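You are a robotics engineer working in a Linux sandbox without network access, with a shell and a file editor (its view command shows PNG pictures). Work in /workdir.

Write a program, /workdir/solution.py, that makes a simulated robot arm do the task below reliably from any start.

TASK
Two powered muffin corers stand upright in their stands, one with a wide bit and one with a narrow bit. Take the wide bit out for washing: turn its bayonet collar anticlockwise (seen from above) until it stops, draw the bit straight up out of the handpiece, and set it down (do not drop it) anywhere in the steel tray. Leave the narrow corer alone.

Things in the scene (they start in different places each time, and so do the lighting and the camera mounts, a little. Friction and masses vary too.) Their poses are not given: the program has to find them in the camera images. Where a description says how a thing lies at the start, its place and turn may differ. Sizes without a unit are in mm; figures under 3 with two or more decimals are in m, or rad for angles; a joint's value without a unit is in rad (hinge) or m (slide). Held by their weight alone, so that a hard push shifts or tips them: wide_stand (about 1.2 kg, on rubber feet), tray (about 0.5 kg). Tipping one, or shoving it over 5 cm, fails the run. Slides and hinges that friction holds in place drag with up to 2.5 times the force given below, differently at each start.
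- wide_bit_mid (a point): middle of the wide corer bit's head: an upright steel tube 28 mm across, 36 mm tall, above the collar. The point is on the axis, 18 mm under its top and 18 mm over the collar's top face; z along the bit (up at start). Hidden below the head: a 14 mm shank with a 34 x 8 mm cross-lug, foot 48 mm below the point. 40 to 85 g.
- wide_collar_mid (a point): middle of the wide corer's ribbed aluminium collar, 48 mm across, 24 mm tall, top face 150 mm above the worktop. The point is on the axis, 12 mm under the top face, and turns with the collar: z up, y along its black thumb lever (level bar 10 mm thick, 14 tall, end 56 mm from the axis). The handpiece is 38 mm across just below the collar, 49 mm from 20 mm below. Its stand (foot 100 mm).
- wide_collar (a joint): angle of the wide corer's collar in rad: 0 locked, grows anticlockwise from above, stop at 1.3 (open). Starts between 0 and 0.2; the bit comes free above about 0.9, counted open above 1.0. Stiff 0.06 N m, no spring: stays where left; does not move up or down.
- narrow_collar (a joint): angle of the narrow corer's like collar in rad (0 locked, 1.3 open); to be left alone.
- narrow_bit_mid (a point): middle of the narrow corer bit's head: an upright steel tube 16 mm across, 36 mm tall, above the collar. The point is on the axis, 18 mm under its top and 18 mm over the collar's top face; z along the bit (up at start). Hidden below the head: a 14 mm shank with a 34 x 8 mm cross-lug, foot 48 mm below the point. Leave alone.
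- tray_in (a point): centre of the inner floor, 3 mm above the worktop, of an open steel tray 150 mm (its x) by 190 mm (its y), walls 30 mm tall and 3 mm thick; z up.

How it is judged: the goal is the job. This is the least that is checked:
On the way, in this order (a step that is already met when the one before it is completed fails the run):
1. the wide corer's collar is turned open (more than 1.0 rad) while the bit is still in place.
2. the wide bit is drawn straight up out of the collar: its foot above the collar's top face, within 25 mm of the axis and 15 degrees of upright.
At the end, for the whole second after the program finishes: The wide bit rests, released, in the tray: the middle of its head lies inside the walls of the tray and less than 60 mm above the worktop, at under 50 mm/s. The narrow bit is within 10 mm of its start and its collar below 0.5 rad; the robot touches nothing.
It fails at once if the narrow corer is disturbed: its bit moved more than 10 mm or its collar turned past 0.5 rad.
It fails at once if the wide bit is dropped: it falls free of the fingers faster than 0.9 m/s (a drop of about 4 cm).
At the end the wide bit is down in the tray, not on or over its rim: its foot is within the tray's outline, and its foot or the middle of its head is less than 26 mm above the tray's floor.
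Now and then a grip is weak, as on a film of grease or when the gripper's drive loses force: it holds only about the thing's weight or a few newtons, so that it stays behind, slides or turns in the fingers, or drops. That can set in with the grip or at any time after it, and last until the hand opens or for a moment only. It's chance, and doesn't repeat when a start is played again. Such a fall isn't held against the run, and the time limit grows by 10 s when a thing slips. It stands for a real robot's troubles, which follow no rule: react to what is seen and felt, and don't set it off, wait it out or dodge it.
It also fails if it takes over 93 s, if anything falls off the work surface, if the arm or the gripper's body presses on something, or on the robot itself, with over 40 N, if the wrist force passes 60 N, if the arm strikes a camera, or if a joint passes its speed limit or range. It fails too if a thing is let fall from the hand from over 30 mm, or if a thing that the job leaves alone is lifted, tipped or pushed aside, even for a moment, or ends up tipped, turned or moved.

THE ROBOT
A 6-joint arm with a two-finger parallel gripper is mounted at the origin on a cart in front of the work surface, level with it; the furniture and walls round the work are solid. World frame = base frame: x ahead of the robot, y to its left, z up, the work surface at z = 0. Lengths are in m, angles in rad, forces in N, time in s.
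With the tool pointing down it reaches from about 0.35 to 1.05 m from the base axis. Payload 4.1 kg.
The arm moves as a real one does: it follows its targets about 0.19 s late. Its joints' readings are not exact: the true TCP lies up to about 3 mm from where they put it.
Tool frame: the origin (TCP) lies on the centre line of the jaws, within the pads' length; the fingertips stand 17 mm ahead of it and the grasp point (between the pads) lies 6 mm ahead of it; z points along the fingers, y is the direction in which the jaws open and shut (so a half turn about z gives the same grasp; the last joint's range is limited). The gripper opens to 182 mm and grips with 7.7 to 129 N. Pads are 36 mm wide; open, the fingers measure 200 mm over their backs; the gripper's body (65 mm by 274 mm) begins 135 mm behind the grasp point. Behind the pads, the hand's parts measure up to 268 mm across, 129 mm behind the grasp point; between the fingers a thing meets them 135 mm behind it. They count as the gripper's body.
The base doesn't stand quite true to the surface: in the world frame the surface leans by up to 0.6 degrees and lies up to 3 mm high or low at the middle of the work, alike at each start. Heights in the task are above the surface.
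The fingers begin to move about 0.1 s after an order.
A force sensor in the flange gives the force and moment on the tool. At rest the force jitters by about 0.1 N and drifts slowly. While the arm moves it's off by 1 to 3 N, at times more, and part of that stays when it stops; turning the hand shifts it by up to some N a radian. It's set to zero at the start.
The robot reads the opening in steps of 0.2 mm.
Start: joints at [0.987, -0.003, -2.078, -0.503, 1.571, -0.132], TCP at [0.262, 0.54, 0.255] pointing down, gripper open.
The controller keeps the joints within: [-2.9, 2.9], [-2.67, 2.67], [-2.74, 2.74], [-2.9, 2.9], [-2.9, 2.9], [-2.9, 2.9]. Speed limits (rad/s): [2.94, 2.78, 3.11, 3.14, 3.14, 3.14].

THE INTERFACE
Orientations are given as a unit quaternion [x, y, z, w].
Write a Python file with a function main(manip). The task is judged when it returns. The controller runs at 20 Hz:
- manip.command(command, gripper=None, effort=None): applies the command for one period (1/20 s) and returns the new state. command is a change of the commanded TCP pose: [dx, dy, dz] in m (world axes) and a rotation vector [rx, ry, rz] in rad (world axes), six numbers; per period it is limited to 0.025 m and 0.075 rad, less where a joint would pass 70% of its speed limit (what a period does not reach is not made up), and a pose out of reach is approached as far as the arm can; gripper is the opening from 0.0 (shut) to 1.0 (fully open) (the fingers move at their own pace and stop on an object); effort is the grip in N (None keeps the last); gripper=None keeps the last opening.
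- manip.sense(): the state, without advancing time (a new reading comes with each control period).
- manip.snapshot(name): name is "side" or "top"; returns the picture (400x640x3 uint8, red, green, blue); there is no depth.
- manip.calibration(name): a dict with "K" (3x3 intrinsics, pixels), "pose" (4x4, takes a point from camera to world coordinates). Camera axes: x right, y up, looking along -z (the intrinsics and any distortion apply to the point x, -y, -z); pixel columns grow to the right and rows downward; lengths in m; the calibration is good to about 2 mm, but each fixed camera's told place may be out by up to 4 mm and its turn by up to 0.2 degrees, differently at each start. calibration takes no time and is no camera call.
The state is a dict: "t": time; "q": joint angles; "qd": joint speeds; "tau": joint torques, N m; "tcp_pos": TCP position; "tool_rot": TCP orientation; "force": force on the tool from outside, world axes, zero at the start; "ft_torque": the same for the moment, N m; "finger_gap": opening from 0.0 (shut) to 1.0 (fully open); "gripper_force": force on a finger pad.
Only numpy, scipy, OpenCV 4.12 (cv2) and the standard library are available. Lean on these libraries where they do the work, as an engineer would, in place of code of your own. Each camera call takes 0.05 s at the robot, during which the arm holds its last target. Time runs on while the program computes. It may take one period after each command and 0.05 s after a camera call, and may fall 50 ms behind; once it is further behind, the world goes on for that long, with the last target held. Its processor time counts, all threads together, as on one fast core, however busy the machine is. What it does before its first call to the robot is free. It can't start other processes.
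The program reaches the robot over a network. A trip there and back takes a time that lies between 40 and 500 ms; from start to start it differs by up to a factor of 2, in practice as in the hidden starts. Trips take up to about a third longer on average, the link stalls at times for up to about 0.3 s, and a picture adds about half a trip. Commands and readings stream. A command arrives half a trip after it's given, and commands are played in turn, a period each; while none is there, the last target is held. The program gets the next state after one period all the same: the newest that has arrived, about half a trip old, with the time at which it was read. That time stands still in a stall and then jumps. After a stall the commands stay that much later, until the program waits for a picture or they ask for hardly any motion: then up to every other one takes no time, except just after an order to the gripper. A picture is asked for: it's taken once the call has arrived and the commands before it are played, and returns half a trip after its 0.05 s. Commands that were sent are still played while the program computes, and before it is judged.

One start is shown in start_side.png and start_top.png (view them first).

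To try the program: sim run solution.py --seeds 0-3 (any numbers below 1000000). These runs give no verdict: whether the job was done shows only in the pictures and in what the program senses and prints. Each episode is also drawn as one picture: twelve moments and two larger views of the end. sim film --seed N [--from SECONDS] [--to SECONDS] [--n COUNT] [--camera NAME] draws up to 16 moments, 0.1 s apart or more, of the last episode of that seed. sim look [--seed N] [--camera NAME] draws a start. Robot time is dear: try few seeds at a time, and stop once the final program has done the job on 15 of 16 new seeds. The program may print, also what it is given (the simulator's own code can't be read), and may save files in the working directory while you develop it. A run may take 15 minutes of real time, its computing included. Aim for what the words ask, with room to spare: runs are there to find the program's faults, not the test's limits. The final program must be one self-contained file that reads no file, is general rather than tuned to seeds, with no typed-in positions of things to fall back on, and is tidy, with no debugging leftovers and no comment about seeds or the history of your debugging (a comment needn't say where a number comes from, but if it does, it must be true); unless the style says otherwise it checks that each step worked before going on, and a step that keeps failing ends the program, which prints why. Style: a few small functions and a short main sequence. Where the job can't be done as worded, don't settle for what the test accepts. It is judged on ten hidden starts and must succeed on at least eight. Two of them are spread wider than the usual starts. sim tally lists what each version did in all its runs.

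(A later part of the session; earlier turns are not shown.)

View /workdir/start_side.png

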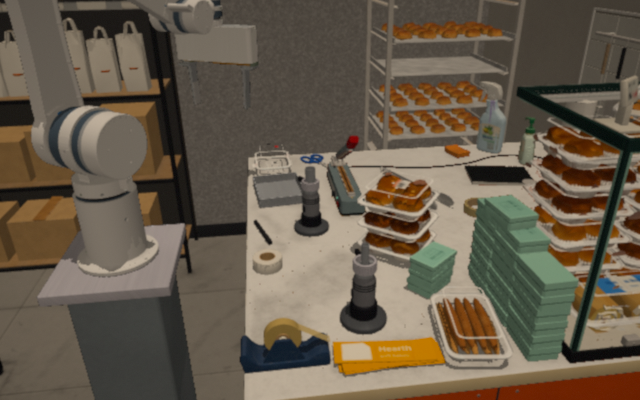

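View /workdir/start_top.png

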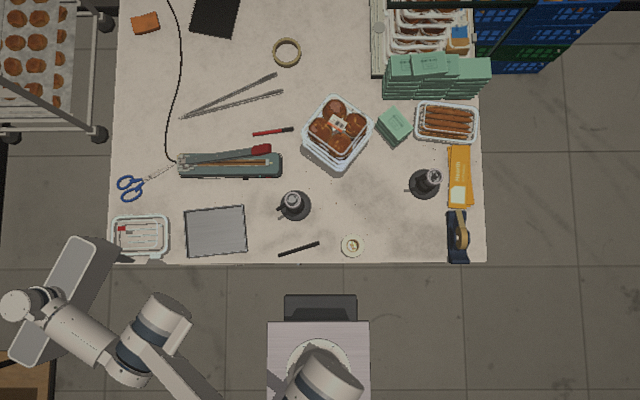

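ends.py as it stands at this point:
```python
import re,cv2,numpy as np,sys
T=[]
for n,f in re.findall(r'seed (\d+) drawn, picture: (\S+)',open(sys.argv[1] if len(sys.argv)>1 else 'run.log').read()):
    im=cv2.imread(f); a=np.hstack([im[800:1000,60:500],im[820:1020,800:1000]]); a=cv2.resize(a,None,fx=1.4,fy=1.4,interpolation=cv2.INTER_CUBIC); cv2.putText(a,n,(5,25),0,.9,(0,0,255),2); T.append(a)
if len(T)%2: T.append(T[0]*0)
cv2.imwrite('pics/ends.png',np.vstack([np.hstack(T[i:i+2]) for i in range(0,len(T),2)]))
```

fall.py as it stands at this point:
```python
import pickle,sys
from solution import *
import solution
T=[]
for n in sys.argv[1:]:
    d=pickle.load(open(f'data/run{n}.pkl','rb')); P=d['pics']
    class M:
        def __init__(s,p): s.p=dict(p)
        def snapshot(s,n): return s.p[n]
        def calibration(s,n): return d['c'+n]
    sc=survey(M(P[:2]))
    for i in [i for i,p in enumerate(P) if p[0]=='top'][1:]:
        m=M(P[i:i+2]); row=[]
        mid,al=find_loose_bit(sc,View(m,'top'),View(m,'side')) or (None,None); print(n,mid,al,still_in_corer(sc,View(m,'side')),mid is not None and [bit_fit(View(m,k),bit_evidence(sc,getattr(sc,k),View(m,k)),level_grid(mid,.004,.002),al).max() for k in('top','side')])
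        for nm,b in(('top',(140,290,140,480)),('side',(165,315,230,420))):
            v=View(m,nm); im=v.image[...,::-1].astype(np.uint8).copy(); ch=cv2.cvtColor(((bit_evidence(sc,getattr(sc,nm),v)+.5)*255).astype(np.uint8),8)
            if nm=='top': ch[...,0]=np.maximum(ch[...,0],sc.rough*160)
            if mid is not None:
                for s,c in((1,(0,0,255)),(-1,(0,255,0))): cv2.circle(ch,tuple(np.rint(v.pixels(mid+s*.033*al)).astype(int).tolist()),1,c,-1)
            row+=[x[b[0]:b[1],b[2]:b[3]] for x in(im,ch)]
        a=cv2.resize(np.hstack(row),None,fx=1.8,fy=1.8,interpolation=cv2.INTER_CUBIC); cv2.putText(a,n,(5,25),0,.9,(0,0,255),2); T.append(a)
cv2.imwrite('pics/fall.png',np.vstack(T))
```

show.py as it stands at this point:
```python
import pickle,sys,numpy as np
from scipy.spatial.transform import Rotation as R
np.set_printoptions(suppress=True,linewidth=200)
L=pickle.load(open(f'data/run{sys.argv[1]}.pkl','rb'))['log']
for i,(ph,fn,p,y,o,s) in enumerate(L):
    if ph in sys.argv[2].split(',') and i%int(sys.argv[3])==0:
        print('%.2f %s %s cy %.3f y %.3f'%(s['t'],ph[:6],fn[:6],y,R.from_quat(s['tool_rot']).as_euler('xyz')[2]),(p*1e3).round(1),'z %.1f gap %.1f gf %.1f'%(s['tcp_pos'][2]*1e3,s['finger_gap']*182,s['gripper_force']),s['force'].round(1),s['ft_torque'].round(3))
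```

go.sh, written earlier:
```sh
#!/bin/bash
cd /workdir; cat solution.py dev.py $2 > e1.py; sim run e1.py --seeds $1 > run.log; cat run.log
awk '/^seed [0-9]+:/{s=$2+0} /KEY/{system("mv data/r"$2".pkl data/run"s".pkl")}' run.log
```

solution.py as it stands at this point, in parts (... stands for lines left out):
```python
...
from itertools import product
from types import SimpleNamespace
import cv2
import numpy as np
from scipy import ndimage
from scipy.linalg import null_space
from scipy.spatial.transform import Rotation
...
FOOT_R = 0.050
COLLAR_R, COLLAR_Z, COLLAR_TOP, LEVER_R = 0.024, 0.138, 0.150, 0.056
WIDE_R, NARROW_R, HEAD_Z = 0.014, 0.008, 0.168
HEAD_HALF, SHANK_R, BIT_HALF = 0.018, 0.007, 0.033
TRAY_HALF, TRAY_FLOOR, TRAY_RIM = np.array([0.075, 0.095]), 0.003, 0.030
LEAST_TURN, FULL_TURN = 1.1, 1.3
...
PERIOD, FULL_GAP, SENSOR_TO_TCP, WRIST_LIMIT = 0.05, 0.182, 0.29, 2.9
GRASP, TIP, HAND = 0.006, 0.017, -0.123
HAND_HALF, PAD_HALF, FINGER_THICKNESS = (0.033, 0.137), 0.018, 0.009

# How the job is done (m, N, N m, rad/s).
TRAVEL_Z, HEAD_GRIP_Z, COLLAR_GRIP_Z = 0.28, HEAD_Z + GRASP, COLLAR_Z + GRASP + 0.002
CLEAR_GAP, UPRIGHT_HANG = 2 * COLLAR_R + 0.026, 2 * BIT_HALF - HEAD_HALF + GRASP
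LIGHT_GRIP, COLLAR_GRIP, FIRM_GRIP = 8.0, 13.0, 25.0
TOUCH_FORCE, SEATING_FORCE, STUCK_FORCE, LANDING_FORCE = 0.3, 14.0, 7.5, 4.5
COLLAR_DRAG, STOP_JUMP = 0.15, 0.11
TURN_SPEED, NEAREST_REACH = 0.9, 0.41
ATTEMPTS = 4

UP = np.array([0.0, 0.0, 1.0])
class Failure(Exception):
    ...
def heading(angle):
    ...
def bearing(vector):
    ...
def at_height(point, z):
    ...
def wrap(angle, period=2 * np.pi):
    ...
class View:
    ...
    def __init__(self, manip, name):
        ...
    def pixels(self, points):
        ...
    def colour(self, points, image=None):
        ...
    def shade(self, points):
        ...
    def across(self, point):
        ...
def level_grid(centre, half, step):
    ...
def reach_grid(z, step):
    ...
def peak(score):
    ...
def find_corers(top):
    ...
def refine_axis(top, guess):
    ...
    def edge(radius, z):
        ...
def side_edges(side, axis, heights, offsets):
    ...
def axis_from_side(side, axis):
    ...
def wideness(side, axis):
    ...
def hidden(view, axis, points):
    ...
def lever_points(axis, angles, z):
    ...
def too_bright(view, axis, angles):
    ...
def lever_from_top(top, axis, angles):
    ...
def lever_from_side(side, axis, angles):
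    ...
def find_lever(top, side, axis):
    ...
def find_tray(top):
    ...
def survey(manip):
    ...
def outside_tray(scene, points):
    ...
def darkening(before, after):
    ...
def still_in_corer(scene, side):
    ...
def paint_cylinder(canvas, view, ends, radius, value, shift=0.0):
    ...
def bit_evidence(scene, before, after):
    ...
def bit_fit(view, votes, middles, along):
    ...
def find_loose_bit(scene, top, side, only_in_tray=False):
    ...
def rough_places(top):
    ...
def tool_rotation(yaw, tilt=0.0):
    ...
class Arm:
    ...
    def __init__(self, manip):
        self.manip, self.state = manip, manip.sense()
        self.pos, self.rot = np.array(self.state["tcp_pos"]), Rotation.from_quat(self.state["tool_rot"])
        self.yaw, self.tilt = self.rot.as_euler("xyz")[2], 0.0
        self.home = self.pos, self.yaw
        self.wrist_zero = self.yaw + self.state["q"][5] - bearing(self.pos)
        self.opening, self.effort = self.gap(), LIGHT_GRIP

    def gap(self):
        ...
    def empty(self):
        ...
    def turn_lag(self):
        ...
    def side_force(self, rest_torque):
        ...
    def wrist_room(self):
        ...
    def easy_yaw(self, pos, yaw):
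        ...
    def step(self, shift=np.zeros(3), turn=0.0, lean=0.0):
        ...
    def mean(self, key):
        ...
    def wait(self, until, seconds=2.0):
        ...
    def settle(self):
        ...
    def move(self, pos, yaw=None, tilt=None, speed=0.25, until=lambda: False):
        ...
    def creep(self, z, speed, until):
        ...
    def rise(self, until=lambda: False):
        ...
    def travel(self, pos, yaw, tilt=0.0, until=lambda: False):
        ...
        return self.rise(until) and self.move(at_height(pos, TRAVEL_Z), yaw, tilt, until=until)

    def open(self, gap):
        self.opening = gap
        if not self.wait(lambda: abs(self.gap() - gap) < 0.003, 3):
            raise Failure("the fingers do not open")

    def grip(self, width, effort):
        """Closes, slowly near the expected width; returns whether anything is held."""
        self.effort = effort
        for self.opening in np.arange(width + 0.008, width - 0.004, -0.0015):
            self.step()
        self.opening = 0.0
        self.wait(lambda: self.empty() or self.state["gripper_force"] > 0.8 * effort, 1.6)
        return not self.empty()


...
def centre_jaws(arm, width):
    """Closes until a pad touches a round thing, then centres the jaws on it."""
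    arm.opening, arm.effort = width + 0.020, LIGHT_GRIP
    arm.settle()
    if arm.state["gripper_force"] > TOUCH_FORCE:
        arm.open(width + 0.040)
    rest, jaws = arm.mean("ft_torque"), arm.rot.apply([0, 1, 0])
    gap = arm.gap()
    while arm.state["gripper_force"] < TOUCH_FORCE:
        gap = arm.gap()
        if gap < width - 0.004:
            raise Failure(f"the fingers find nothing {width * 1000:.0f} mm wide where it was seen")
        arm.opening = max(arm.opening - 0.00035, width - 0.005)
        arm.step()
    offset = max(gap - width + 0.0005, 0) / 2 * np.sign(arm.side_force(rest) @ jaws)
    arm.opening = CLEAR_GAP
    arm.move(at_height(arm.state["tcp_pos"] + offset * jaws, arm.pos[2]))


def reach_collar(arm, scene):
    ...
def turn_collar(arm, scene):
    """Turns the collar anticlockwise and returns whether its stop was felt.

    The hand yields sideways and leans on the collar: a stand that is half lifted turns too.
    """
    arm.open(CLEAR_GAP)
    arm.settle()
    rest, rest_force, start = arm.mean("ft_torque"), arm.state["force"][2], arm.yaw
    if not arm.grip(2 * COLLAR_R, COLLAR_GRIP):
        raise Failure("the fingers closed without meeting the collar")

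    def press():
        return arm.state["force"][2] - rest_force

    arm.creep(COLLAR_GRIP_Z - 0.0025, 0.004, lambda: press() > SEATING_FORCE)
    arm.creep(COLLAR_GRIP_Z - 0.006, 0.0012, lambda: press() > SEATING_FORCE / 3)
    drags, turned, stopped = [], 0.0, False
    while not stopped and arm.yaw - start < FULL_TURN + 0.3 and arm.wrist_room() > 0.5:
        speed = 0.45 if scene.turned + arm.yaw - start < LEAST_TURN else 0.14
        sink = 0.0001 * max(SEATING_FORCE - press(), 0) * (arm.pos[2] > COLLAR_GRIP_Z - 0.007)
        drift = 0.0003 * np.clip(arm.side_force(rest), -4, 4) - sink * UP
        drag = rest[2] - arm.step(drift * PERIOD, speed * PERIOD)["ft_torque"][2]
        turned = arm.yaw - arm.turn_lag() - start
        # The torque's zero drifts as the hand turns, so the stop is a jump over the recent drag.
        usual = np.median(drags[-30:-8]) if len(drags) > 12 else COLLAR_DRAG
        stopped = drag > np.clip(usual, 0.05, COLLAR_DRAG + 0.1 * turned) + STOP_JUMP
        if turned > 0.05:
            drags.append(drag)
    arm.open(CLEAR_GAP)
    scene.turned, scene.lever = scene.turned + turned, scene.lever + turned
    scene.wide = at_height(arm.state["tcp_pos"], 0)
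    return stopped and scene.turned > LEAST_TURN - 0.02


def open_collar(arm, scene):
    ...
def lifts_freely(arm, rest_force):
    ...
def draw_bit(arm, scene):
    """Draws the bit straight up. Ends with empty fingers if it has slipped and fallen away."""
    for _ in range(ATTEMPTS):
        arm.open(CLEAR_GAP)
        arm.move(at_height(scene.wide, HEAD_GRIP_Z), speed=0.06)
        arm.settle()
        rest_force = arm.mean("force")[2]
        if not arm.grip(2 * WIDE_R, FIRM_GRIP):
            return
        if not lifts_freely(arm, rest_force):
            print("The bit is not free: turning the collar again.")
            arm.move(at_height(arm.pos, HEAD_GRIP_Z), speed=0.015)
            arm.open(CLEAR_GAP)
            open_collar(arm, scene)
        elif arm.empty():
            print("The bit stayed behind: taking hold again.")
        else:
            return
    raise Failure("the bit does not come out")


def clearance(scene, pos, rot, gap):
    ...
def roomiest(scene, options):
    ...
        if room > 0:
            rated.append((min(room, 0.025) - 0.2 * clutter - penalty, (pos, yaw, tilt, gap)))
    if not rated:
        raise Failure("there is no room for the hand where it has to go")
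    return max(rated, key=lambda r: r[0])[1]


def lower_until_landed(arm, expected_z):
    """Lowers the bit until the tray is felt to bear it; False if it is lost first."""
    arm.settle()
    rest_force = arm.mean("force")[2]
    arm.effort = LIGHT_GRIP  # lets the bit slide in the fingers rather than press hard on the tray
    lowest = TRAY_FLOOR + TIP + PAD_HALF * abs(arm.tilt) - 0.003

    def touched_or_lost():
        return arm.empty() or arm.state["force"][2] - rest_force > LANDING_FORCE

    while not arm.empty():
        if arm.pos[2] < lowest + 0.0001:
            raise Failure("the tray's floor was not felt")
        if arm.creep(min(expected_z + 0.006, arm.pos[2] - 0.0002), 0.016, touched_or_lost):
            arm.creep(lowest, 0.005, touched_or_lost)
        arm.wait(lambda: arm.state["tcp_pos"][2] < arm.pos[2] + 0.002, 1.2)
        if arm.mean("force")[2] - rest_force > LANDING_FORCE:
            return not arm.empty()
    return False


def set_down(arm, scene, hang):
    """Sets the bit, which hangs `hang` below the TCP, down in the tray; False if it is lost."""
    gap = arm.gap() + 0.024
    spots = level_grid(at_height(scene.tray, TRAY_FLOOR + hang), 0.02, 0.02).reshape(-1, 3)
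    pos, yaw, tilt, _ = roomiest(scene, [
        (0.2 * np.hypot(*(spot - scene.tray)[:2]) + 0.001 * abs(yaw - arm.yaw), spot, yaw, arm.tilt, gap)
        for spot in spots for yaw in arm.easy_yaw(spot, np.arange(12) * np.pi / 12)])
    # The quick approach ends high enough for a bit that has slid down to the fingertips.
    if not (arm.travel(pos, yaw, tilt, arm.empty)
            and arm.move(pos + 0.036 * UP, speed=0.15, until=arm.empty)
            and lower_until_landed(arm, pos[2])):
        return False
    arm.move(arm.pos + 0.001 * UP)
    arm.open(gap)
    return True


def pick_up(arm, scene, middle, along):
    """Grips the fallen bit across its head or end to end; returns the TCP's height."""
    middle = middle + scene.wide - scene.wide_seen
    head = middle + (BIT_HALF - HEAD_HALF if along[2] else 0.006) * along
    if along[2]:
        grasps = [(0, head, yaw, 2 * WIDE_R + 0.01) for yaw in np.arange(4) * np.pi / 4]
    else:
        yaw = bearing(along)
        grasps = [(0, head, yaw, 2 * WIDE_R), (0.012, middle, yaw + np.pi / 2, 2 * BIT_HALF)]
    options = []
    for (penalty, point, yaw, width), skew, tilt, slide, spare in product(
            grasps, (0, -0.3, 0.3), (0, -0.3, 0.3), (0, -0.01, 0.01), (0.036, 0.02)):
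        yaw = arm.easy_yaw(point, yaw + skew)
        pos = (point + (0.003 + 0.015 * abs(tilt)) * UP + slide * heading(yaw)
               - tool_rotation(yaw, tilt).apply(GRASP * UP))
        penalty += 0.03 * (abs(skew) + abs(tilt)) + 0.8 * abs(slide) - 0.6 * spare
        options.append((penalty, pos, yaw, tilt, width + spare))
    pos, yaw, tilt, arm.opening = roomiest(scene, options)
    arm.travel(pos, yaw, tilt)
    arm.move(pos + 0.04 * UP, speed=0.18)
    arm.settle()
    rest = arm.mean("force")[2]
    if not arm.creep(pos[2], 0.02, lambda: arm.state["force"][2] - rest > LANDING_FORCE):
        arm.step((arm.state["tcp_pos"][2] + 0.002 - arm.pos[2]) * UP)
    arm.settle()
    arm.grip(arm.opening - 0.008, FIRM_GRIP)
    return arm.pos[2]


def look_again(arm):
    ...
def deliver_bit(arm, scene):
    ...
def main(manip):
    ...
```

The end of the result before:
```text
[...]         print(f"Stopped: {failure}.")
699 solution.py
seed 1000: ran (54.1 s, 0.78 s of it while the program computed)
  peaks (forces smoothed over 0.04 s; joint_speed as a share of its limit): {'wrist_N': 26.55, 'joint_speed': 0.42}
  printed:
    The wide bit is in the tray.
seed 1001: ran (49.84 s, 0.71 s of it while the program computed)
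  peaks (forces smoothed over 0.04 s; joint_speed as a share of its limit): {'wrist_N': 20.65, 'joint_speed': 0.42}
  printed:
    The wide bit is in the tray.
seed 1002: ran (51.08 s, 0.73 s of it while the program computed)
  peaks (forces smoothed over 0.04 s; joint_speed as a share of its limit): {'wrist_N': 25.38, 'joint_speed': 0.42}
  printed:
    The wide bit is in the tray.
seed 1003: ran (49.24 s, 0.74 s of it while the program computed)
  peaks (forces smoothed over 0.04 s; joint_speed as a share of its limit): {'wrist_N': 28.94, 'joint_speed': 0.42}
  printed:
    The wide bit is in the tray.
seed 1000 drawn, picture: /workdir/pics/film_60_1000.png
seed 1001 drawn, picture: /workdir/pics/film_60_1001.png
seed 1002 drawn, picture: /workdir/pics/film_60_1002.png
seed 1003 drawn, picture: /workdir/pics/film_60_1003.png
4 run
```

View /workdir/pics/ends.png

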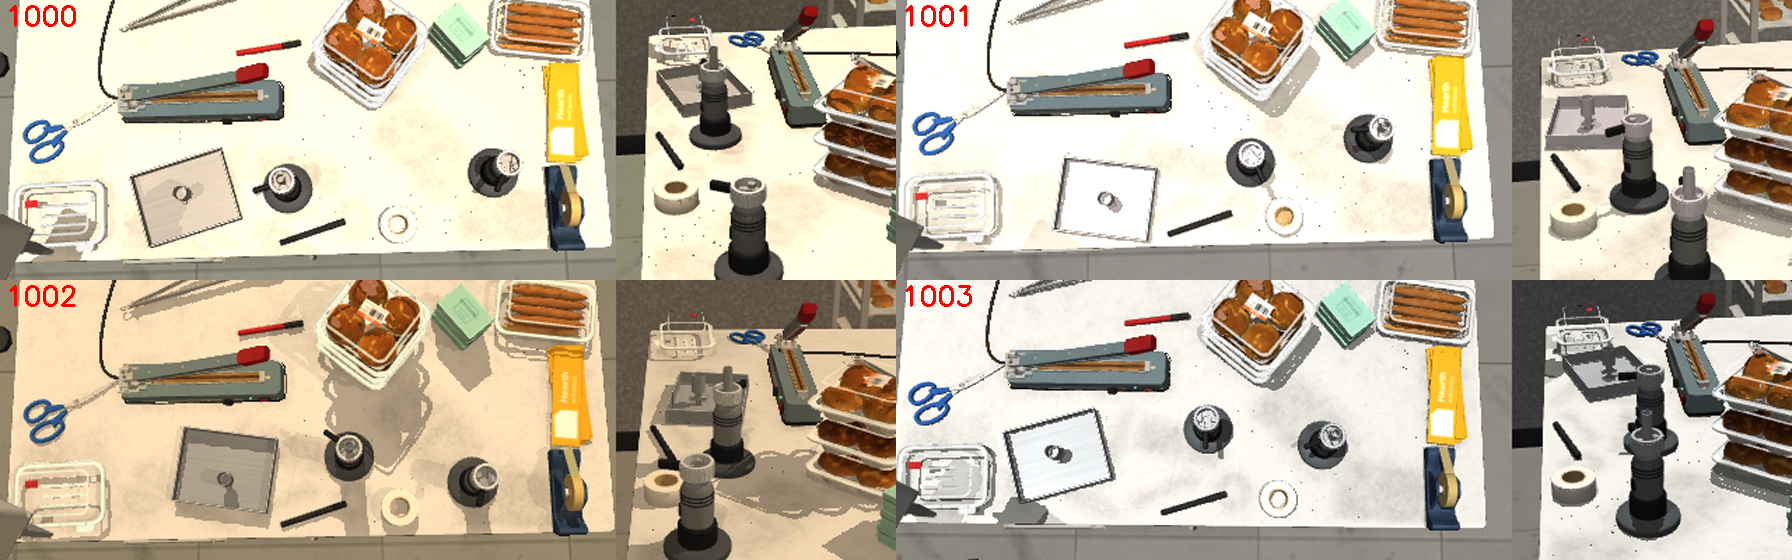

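```bash
cd /workdir; python3 - <<'E'
s=open('solution.py').read()
def sub(a,b,new):
    global s
    i=s.index(a); j=s.index(b,i); s=s[:i]+new+s[j:]
sub('def lower_until_landed','def set_down','''def lower_until_landed(arm, expected_z):
    """Lowers the bit until the tray bears it; False if it is lost first."""
    arm.settle()
    rest_force = arm.mean("force")[2]
    lowest = max(expected_z - 0.010, TRAY_FLOOR + TIP + PAD_HALF * abs(arm.tilt) + 0.001)

    def touched_or_lost():
        return arm.empty() or arm.state["force"][2] - rest_force > LANDING_FORCE

    while arm.pos[2] > lowest + 0.0001:
        if arm.creep(min(expected_z + 0.006, arm.pos[2] - 0.0002), 0.016, touched_or_lost):
            arm.creep(lowest, 0.005, touched_or_lost)
        arm.wait(lambda: arm.state["tcp_pos"][2] < arm.pos[2] + 0.002, 1.2)
        if arm.mean("force")[2] - rest_force > LANDING_FORCE or arm.empty():
            return not arm.empty()
    print("Lowered past the tray floor's height with no firm contact: the grip must be giving way.")
    return True


''')
sub('''    gap = arm.gap()
    while arm.state["gripper_force"]''','    offset = max','''    gap = arm.gap()
    while arm.state["gripper_force"] < TOUCH_FORCE and arm.opening > width - 0.016:
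        gap = arm.gap()
        if gap < width - 0.004:
            raise Failure(f"the fingers find nothing {width * 1000:.0f} mm wide where it was seen")
        arm.opening -= 0.00035
        arm.step()
''')
s=s.replace("LIGHT_GRIP, COLLAR_GRIP, FIRM_GRIP = 8.0, 13.0, 25.0","PROBE_GRIP, WORK_GRIP = 8.0, 12.0  # light, so that things slide in the pads before loads grow large")
s=s.replace("LIGHT_GRIP","PROBE_GRIP").replace(", COLLAR_GRIP)",")").replace(", FIRM_GRIP)",")").replace("def grip(self, width, effort)","def grip(self, width)").replace("self.effort = effort","self.effort = WORK_GRIP").replace("0.8 * effort","0.8 * WORK_GRIP")
open('solution.py','w').write(s)
E
grep -nE "_GRIP\b|effort" solution.py; grep -E "^def |^class " solution.py | cut -d'(' -f1 | sort | uniq -d; ./go.sh 5 f_drop.py | cut -c1-150;  sim run solution.py --seeds 2000-2007 | tee run.log; python3 ends.py
```

View /workdir/pics/ends.png

```text
31:PROBE_GRIP, WORK_GRIP = 8.0, 12.0  # light, so that things slide in the pads before loads grow large
350:        self.opening, self.effort = self.gap(), PROBE_GRIP
379:        self.state = self.manip.command(command, self.opening / FULL_GAP, self.effort)
441:        self.effort = WORK_GRIP
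445:        self.wait(lambda: self.empty() or self.state["gripper_force"] > 0.8 * WORK_GRIP, 1.6)
453:    arm.opening, arm.effort = width + 0.020, PROBE_GRIP
seed 5: ran (42.53 s, 0.68 s of it while the program computed)
  peaks (forces smoothed over 0.04 s; joint_speed as a share of its limit): {'wrist_N': 28.47, 'joint_speed': 0.42}
  printed:
    HARNESS pose (array([0.476, 0.248, 0.057]), np.float64(-0.26179938779914985), np.float64(0.0), 0.05181554677206851) (np.float64(0.0803809030293543
    HARNESS drop at [ 0.46145464 -0.26182037  0.28      ]
    The bit slipped from the fingers: looking for it.
    HARNESS found None
    Stopped: the fallen bit cannot be seen.
    KEY 98794
seed 5 drawn, picture: /workdir/pics/film_61_5.png
1 run
seed 2000: ran (47.43 s, 0.72 s of it while the program computed)
  peaks (forces smoothed over 0.04 s; joint_speed as a share of its limit): {'wrist_N': 27.15, 'joint_speed': 0.42}
  printed:
    The wide bit is in the tray.
seed 2001: ran (50.35 s, 0.72 s of it while the program computed)
  peaks (forces smoothed over 0.04 s; joint_speed as a share of its limit): {'wrist_N': 26.53, 'joint_speed': 0.42}
  printed:
    The wide bit is in the tray.
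seed 2002: ran (50.95 s, 0.71 s of it while the program computed)
  peaks (forces smoothed over 0.04 s; joint_speed as a share of its limit): {'wrist_N': 29.67, 'joint_speed': 0.42}
  printed:
    The wide bit is in the tray.
seed 2003: ran (52.22 s, 0.65 s of it while the program computed)
  peaks (forces smoothed over 0.04 s; joint_speed as a share of its limit): {'wrist_N': 24.05, 'joint_speed': 0.42}
  printed:
    The wide bit is in the tray.
seed 2004: ran (52.46 s, 0.74 s of it while the program computed)
  peaks (forces smoothed over 0.04 s; joint_speed as a share of its limit): {'wrist_N': 24.24, 'joint_speed': 0.41}
  printed:
    The wide bit is in the tray.
seed 2005: ran (60.84 s, 0.76 s of it while the program computed)
  peaks (forces smoothed over 0.04 s; joint_speed as a share of its limit): {'wrist_N': 27.17, 'joint_speed': 0.42}
  printed:
    The bit stayed behind: taking hold again.
    The wide bit is in the tray.
seed 2006: ran (48.34 s, 0.72 s of it while the program computed)
  peaks (forces smoothed over 0.04 s; joint_speed as a share of its limit): {'wrist_N': 30.91, 'joint_speed': 0.42}
  printed:
    The wide bit is in the tray.
seed 2007: ran (48.94 s, 0.72 s of it while the program computed)
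  peaks (forces smoothed over 0.04 s; joint_speed as a share of its limit): {'wrist_N': 26.53, 'joint_speed': 0.42}
  printed:
    The wide bit is in the tray.
seed 2000 drawn, picture: /workdir/pics/film_69_2000.png
seed 2001 drawn, picture: /workdir/pics/film_69_2001.png
seed 2002 drawn, picture: /workdir/pics/film_69_2002.png
seed 2003 drawn, picture: /workdir/pics/film_69_2003.png
seed 2004 drawn, picture: /workdir/pics/film_69_2004.png
seed 2005 drawn, picture: /workdir/pics/film_69_2005.png
seed 2006 drawn, picture: /workdir/pics/film_69_2006.png
seed 2007 drawn, picture: /workdir/pics/film_69_2007.png
8 run
```

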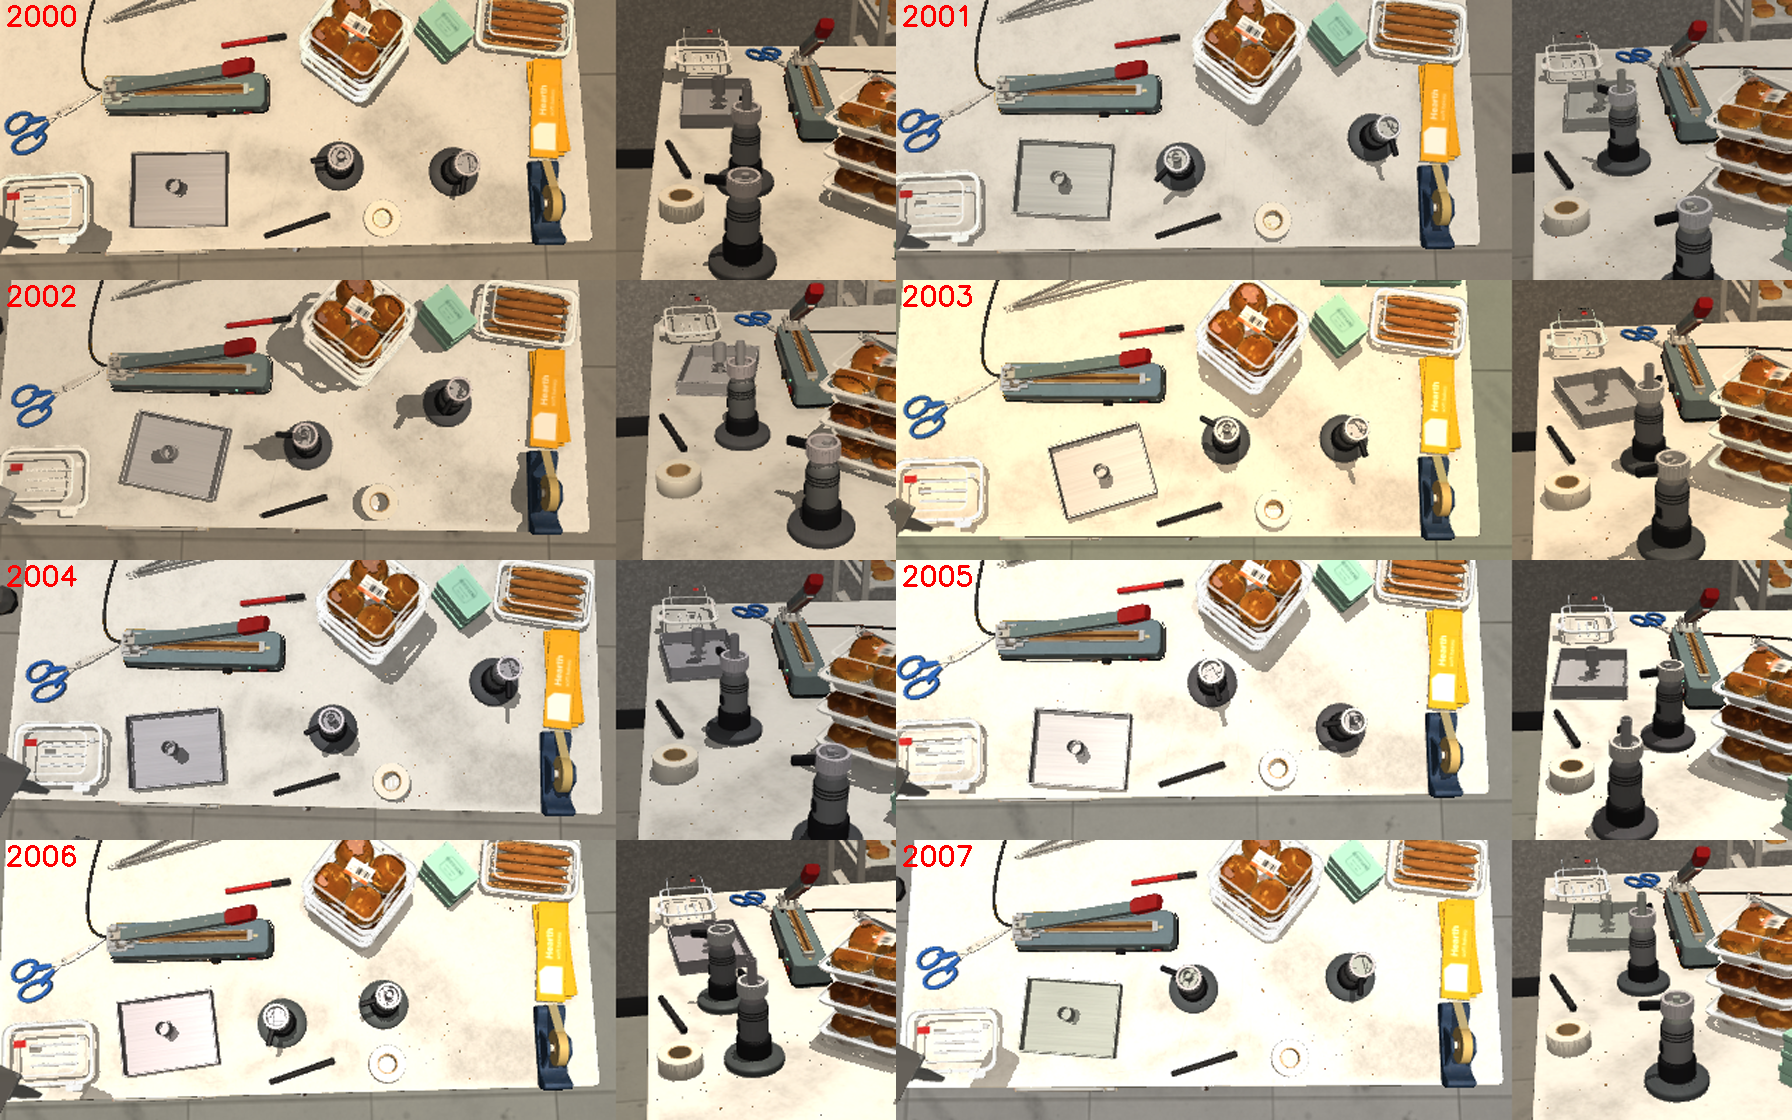

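```bash
cd /workdir; cp run.log final1.log; python3 fall.py 5
```

View /workdir/pics/fall.png

```text
5 None None False False
```

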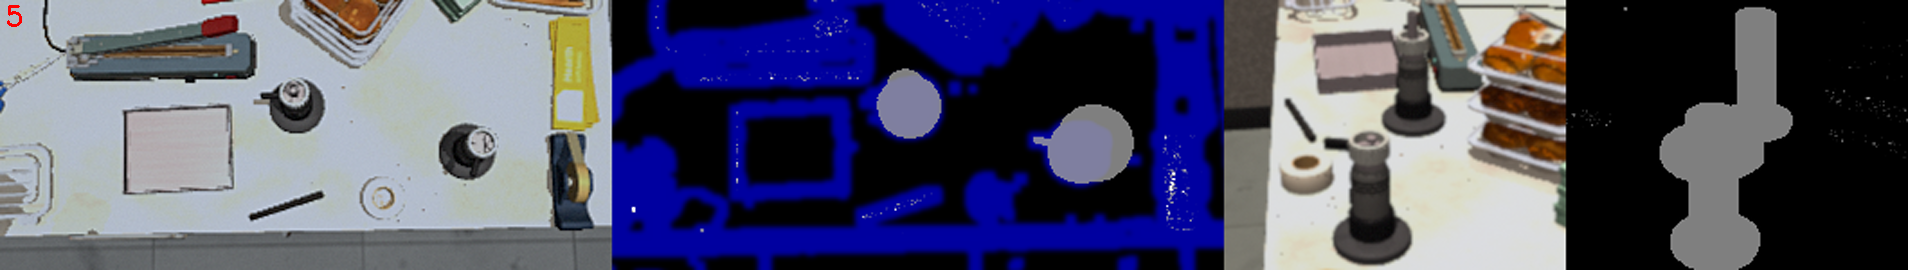

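```bash
cd /workdir; python3 show.py 5 set_down 4 | cut -c1-110; sim film --seed 5 --from 35 --to 38 --n 16 --camera side | tee f.log; cp $(grep -o '/workdir/\S*png' f.log) pics/f.png
```

View /workdir/pics/f.png

```text
34.33 set_do move cy -0.398 y -0.397 [ 461.5 -261.8  243.3] z 242.5 gap 27.8 gf 11.9 [ 3.2 -1.2  0. ] [-0.042 
34.52 set_do move cy -0.398 y -0.397 [ 461.5 -261.8  264.2] z 242.7 gap 27.8 gf 11.9 [ 3.2 -1.4 -0.3] [-0.047 
34.62 set_do move cy -0.398 y -0.397 [ 461.5 -261.8  280. ] z 242.7 gap 27.8 gf 11.9 [ 3.4 -1.2 -0.3] [-0.052 
34.97 set_do move cy -0.394 y -0.397 [ 461.8 -248.2  280. ] z 242.7 gap 27.8 gf 11.9 [ 2.8 -1.1 -0.4] [-0.046 
35.12 set_do move cy -0.384 y -0.397 [ 462.9 -211.2  280. ] z 244.0 gap 27.8 gf 11.9 [ 3.4 -1.6 -1.7] [-0.09  
35.33 set_do move cy -0.369 y -0.397 [ 464.5 -156.4  280. ] z 262.0 gap 27.8 gf 11.9 [ 3.2 -1.6 -0.9] [-0.077 
35.55 set_do move cy -0.352 y -0.399 [466.4 -89.5 280. ] z 281.1 gap 35.7 gf 0.0 [ 2.9 -3.1  0.7] [-0.184 -0.1
35.73 set_do move cy -0.332 y -0.398 [468.5 -16.2 280. ] z 285.4 gap 35.5 gf 0.0 [ 3.1 -2.5  1.6] [-0.222 -0.2
35.94 set_do move cy -0.312 y -0.387 [470.6  57.7 280. ] z 283.1 gap 1.9 gf 0.0 [ 3.  -2.6  0.4] [-0.134 -0.15
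picture: /workdir/pics/part_0_5.png
```

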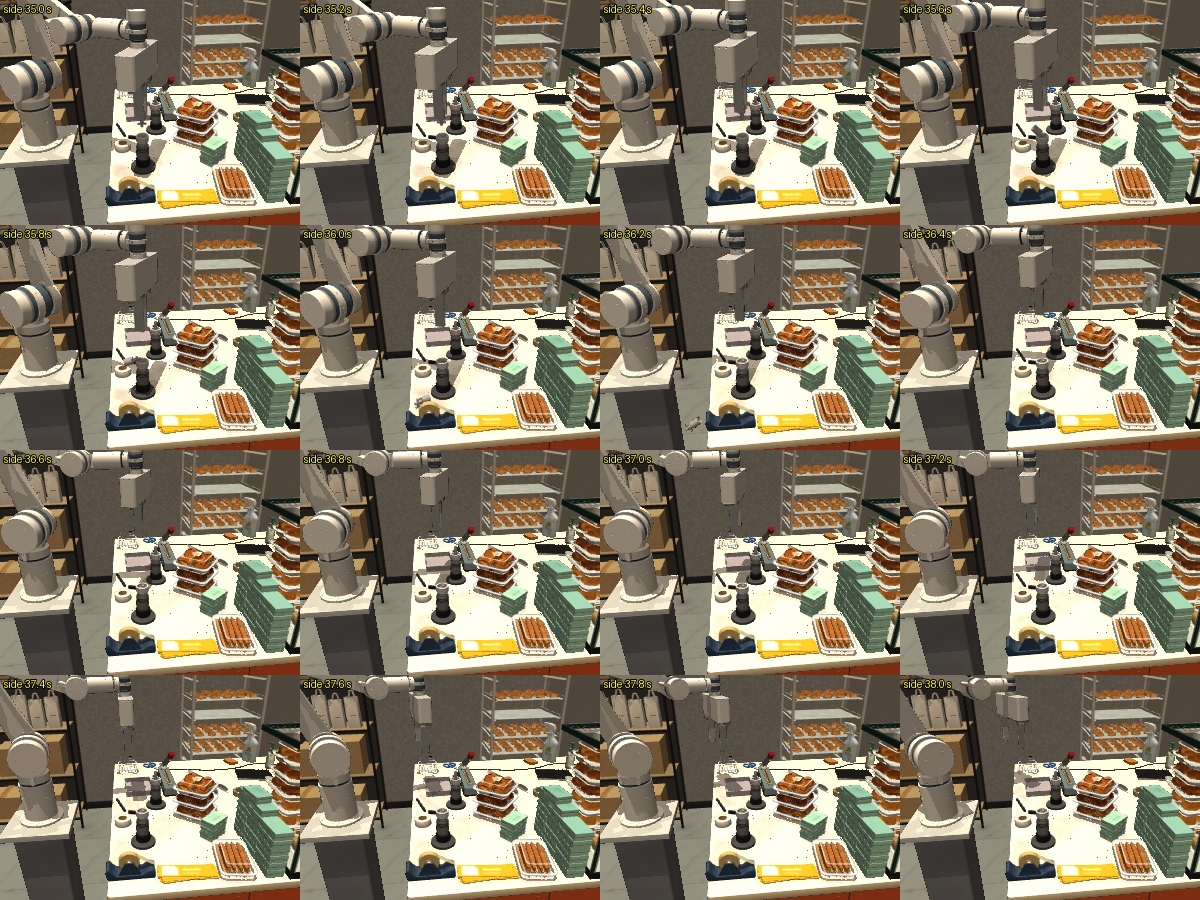

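```bash
cd /workdir; sim run solution.py --seeds 2008-2015 | tee run.log; python3 ends.py; sim tally | tail -15
```

View /workdir/pics/ends.png

```text
seed 2008: ran (53.58 s, 0.72 s of it while the program computed)
  peaks (forces smoothed over 0.04 s; joint_speed as a share of its limit): {'wrist_N': 27.59, 'joint_speed': 0.42}
  printed:
    The wide bit is in the tray.
seed 2009: ran (47.33 s, 0.73 s of it while the program computed)
  peaks (forces smoothed over 0.04 s; joint_speed as a share of its limit): {'wrist_N': 27.85, 'joint_speed': 0.42}
  printed:
    The wide bit is in the tray.
seed 2010: ran (49.98 s, 0.75 s of it while the program computed)
  peaks (forces smoothed over 0.04 s; joint_speed as a share of its limit): {'wrist_N': 27.25, 'joint_speed': 0.42}
  printed:
    The wide bit is in the tray.
seed 2011: ran (58.91 s, 0.73 s of it while the program computed)
  peaks (forces smoothed over 0.04 s; joint_speed as a share of its limit): {'wrist_N': 24.46, 'joint_speed': 0.42}
  printed:
    The bit stayed behind: taking hold again.
    The wide bit is in the tray.
seed 2012: ran (52.21 s, 0.68 s of it while the program computed)
  peaks (forces smoothed over 0.04 s; joint_speed as a share of its limit): {'wrist_N': 28.8, 'joint_speed': 0.42}
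  printed:
    The wide bit is in the tray.
seed 2013: ran (52.4 s, 0.69 s of it while the program computed)
  peaks (forces smoothed over 0.04 s; joint_speed as a share of its limit): {'wrist_N': 26.62, 'joint_speed': 0.42}
  printed:
    The wide bit is in the tray.
seed 2014: ran (48.14 s, 0.67 s of it while the program computed)
  peaks (forces smoothed over 0.04 s; joint_speed as a share of its limit): {'wrist_N': 26.51, 'joint_speed': 0.42}
  printed:
    The wide bit is in the tray.
seed 2015: ran (48.6 s, 0.67 s of it while the program computed)
  peaks (forces smoothed over 0.04 s; joint_speed as a share of its limit): {'wrist_N': 24.61, 'joint_speed': 0.42}
  printed:
    The wide bit is in the tray.
seed 2008 drawn, picture: /workdir/pics/film_77_2008.png
seed 2009 drawn, picture: /workdir/pics/film_77_2009.png
seed 2010 drawn, picture: /workdir/pics/film_77_2010.png
seed 2011 drawn, picture: /workdir/pics/film_77_2011.png
seed 2012 drawn, picture: /workdir/pics/film_77_2012.png
seed 2013 drawn, picture: /workdir/pics/film_77_2013.png
seed 2014 drawn, picture: /workdir/pics/film_77_2014.png
seed 2015 drawn, picture: /workdir/pics/film_77_2015.png
8 run
versions 1-1: 12 runs
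version 2, cap.py: 20 runs, on seeds 12-31; peak wrist force 0 N, highest fall 0 mm, largest shift of a thing to be left alone 0 mm
version 3, e1.py: 1 runs, on seeds 9; peak wrist force 19 N, highest fall 0 mm, largest shift of a thing to be left alone 0 mm
version 4, e1.py: 3 runs, on seeds 0-2; peak wrist force 31 N, highest fall 0 mm, largest shift of a thing to be left alone 0 mm
version 5, e1.py: 4 runs, on seeds 0-3; peak wrist force 29 N, highest fall 0 mm, largest shift of a thing to be left alone 0 mm
version 6, e1.py: 5 runs, on seeds 0-4; peak wrist force 30 N, highest fall 0 mm, largest shift of a thing to be left alone 0 mm
version 7, e1.py: 4 runs, on seeds 5-8; peak wrist force 61 N, highest fall 181 mm, largest shift of a thing to be left alone 0 mm
version 8, e1.py: 4 runs, on seeds 6-7,20,23; peak wrist force 32 N, highest fall 200 mm, largest shift of a thing to be left alone 0 mm
version 9, e1.py: 1 runs, on seeds 7; peak wrist force 21 N, highest fall 84 mm, largest shift of a thing to be left alone 0 mm
version 10, e1.py: 2 runs, on seeds 10-11; peak wrist force 30 N, highest fall 0 mm, largest shift of a thing to be left alone 0 mm
version 11, solution.py: 4 runs, on seeds 1000-1003; peak wrist force 29 N, highest fall 0 mm, largest shift of a thing to be left alone 0 mm
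version 12, e1.py: 1 runs, on seeds 5; peak wrist force 28 N, highest fall 707 mm, largest shift of a thing to be left alone 0 mm
version 13, solution.py as it stands: 16 runs, on seeds 2000-2015; peak wrist force 31 N, highest fall 0 mm, largest shift of a thing to be left alone 0 mm
```

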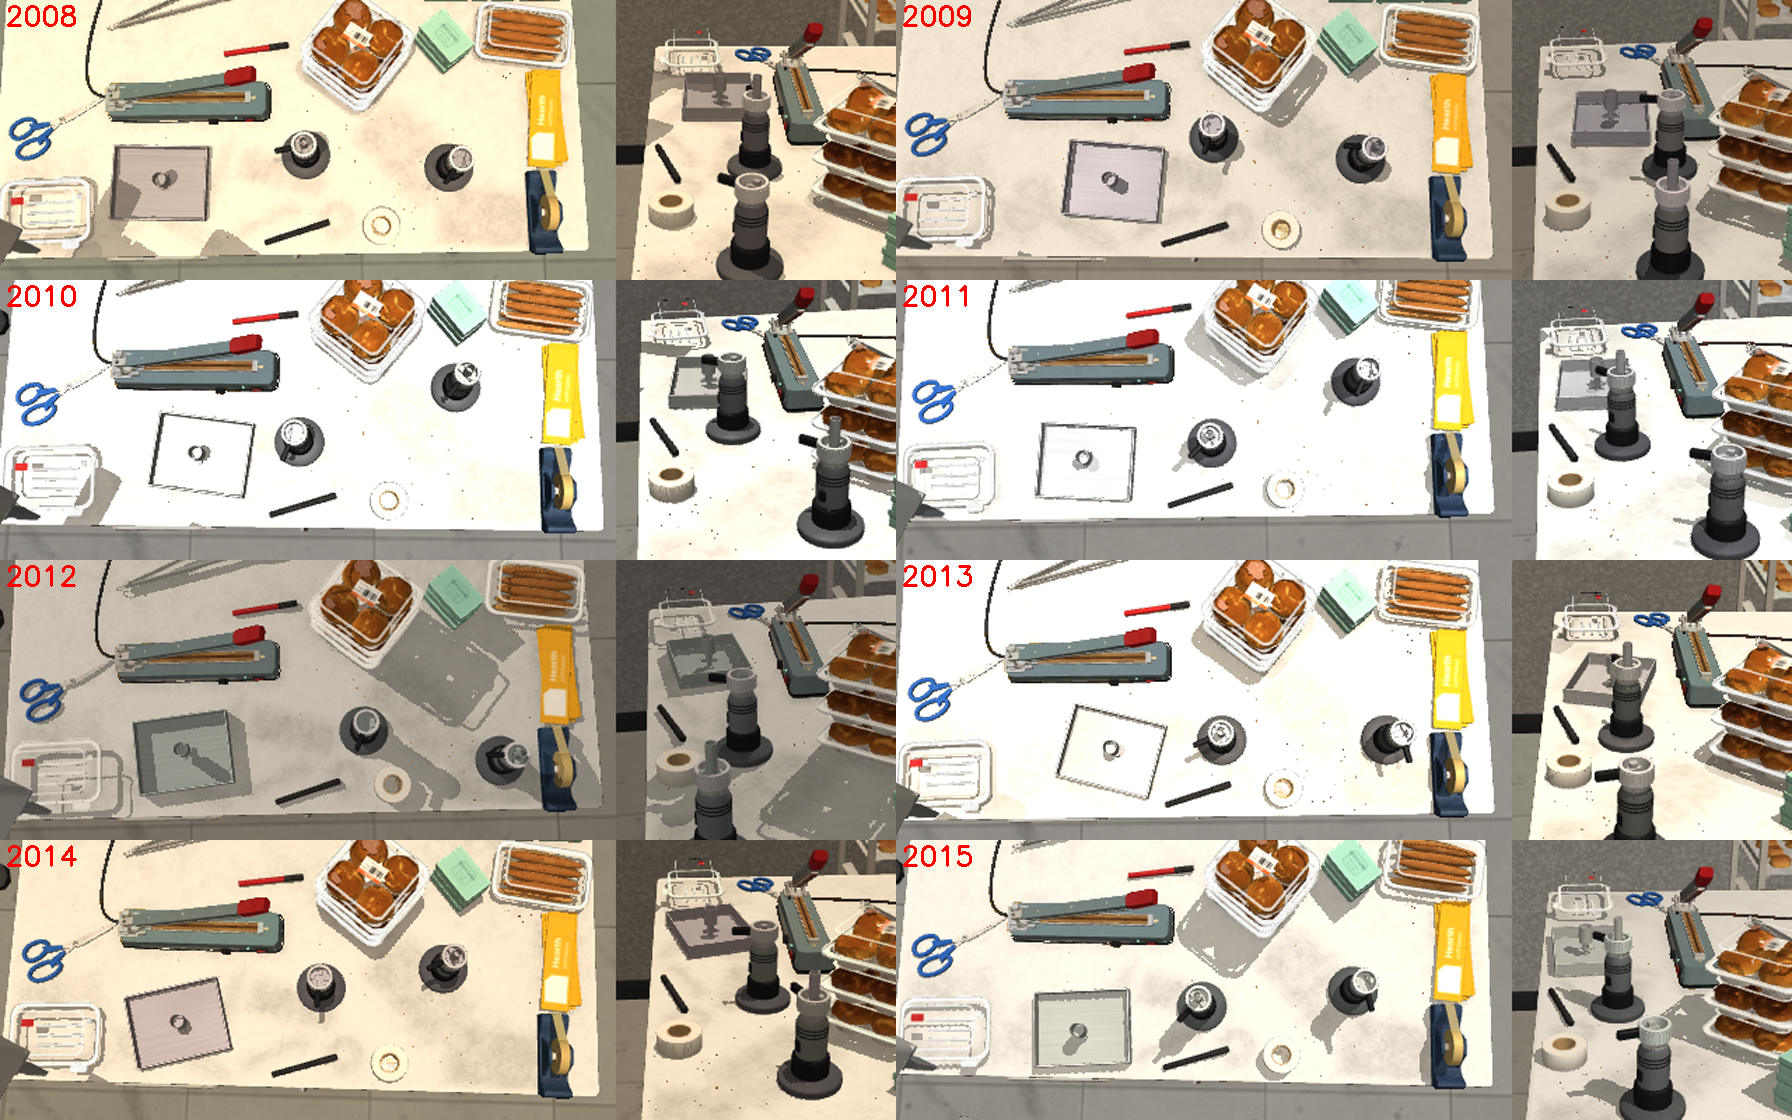

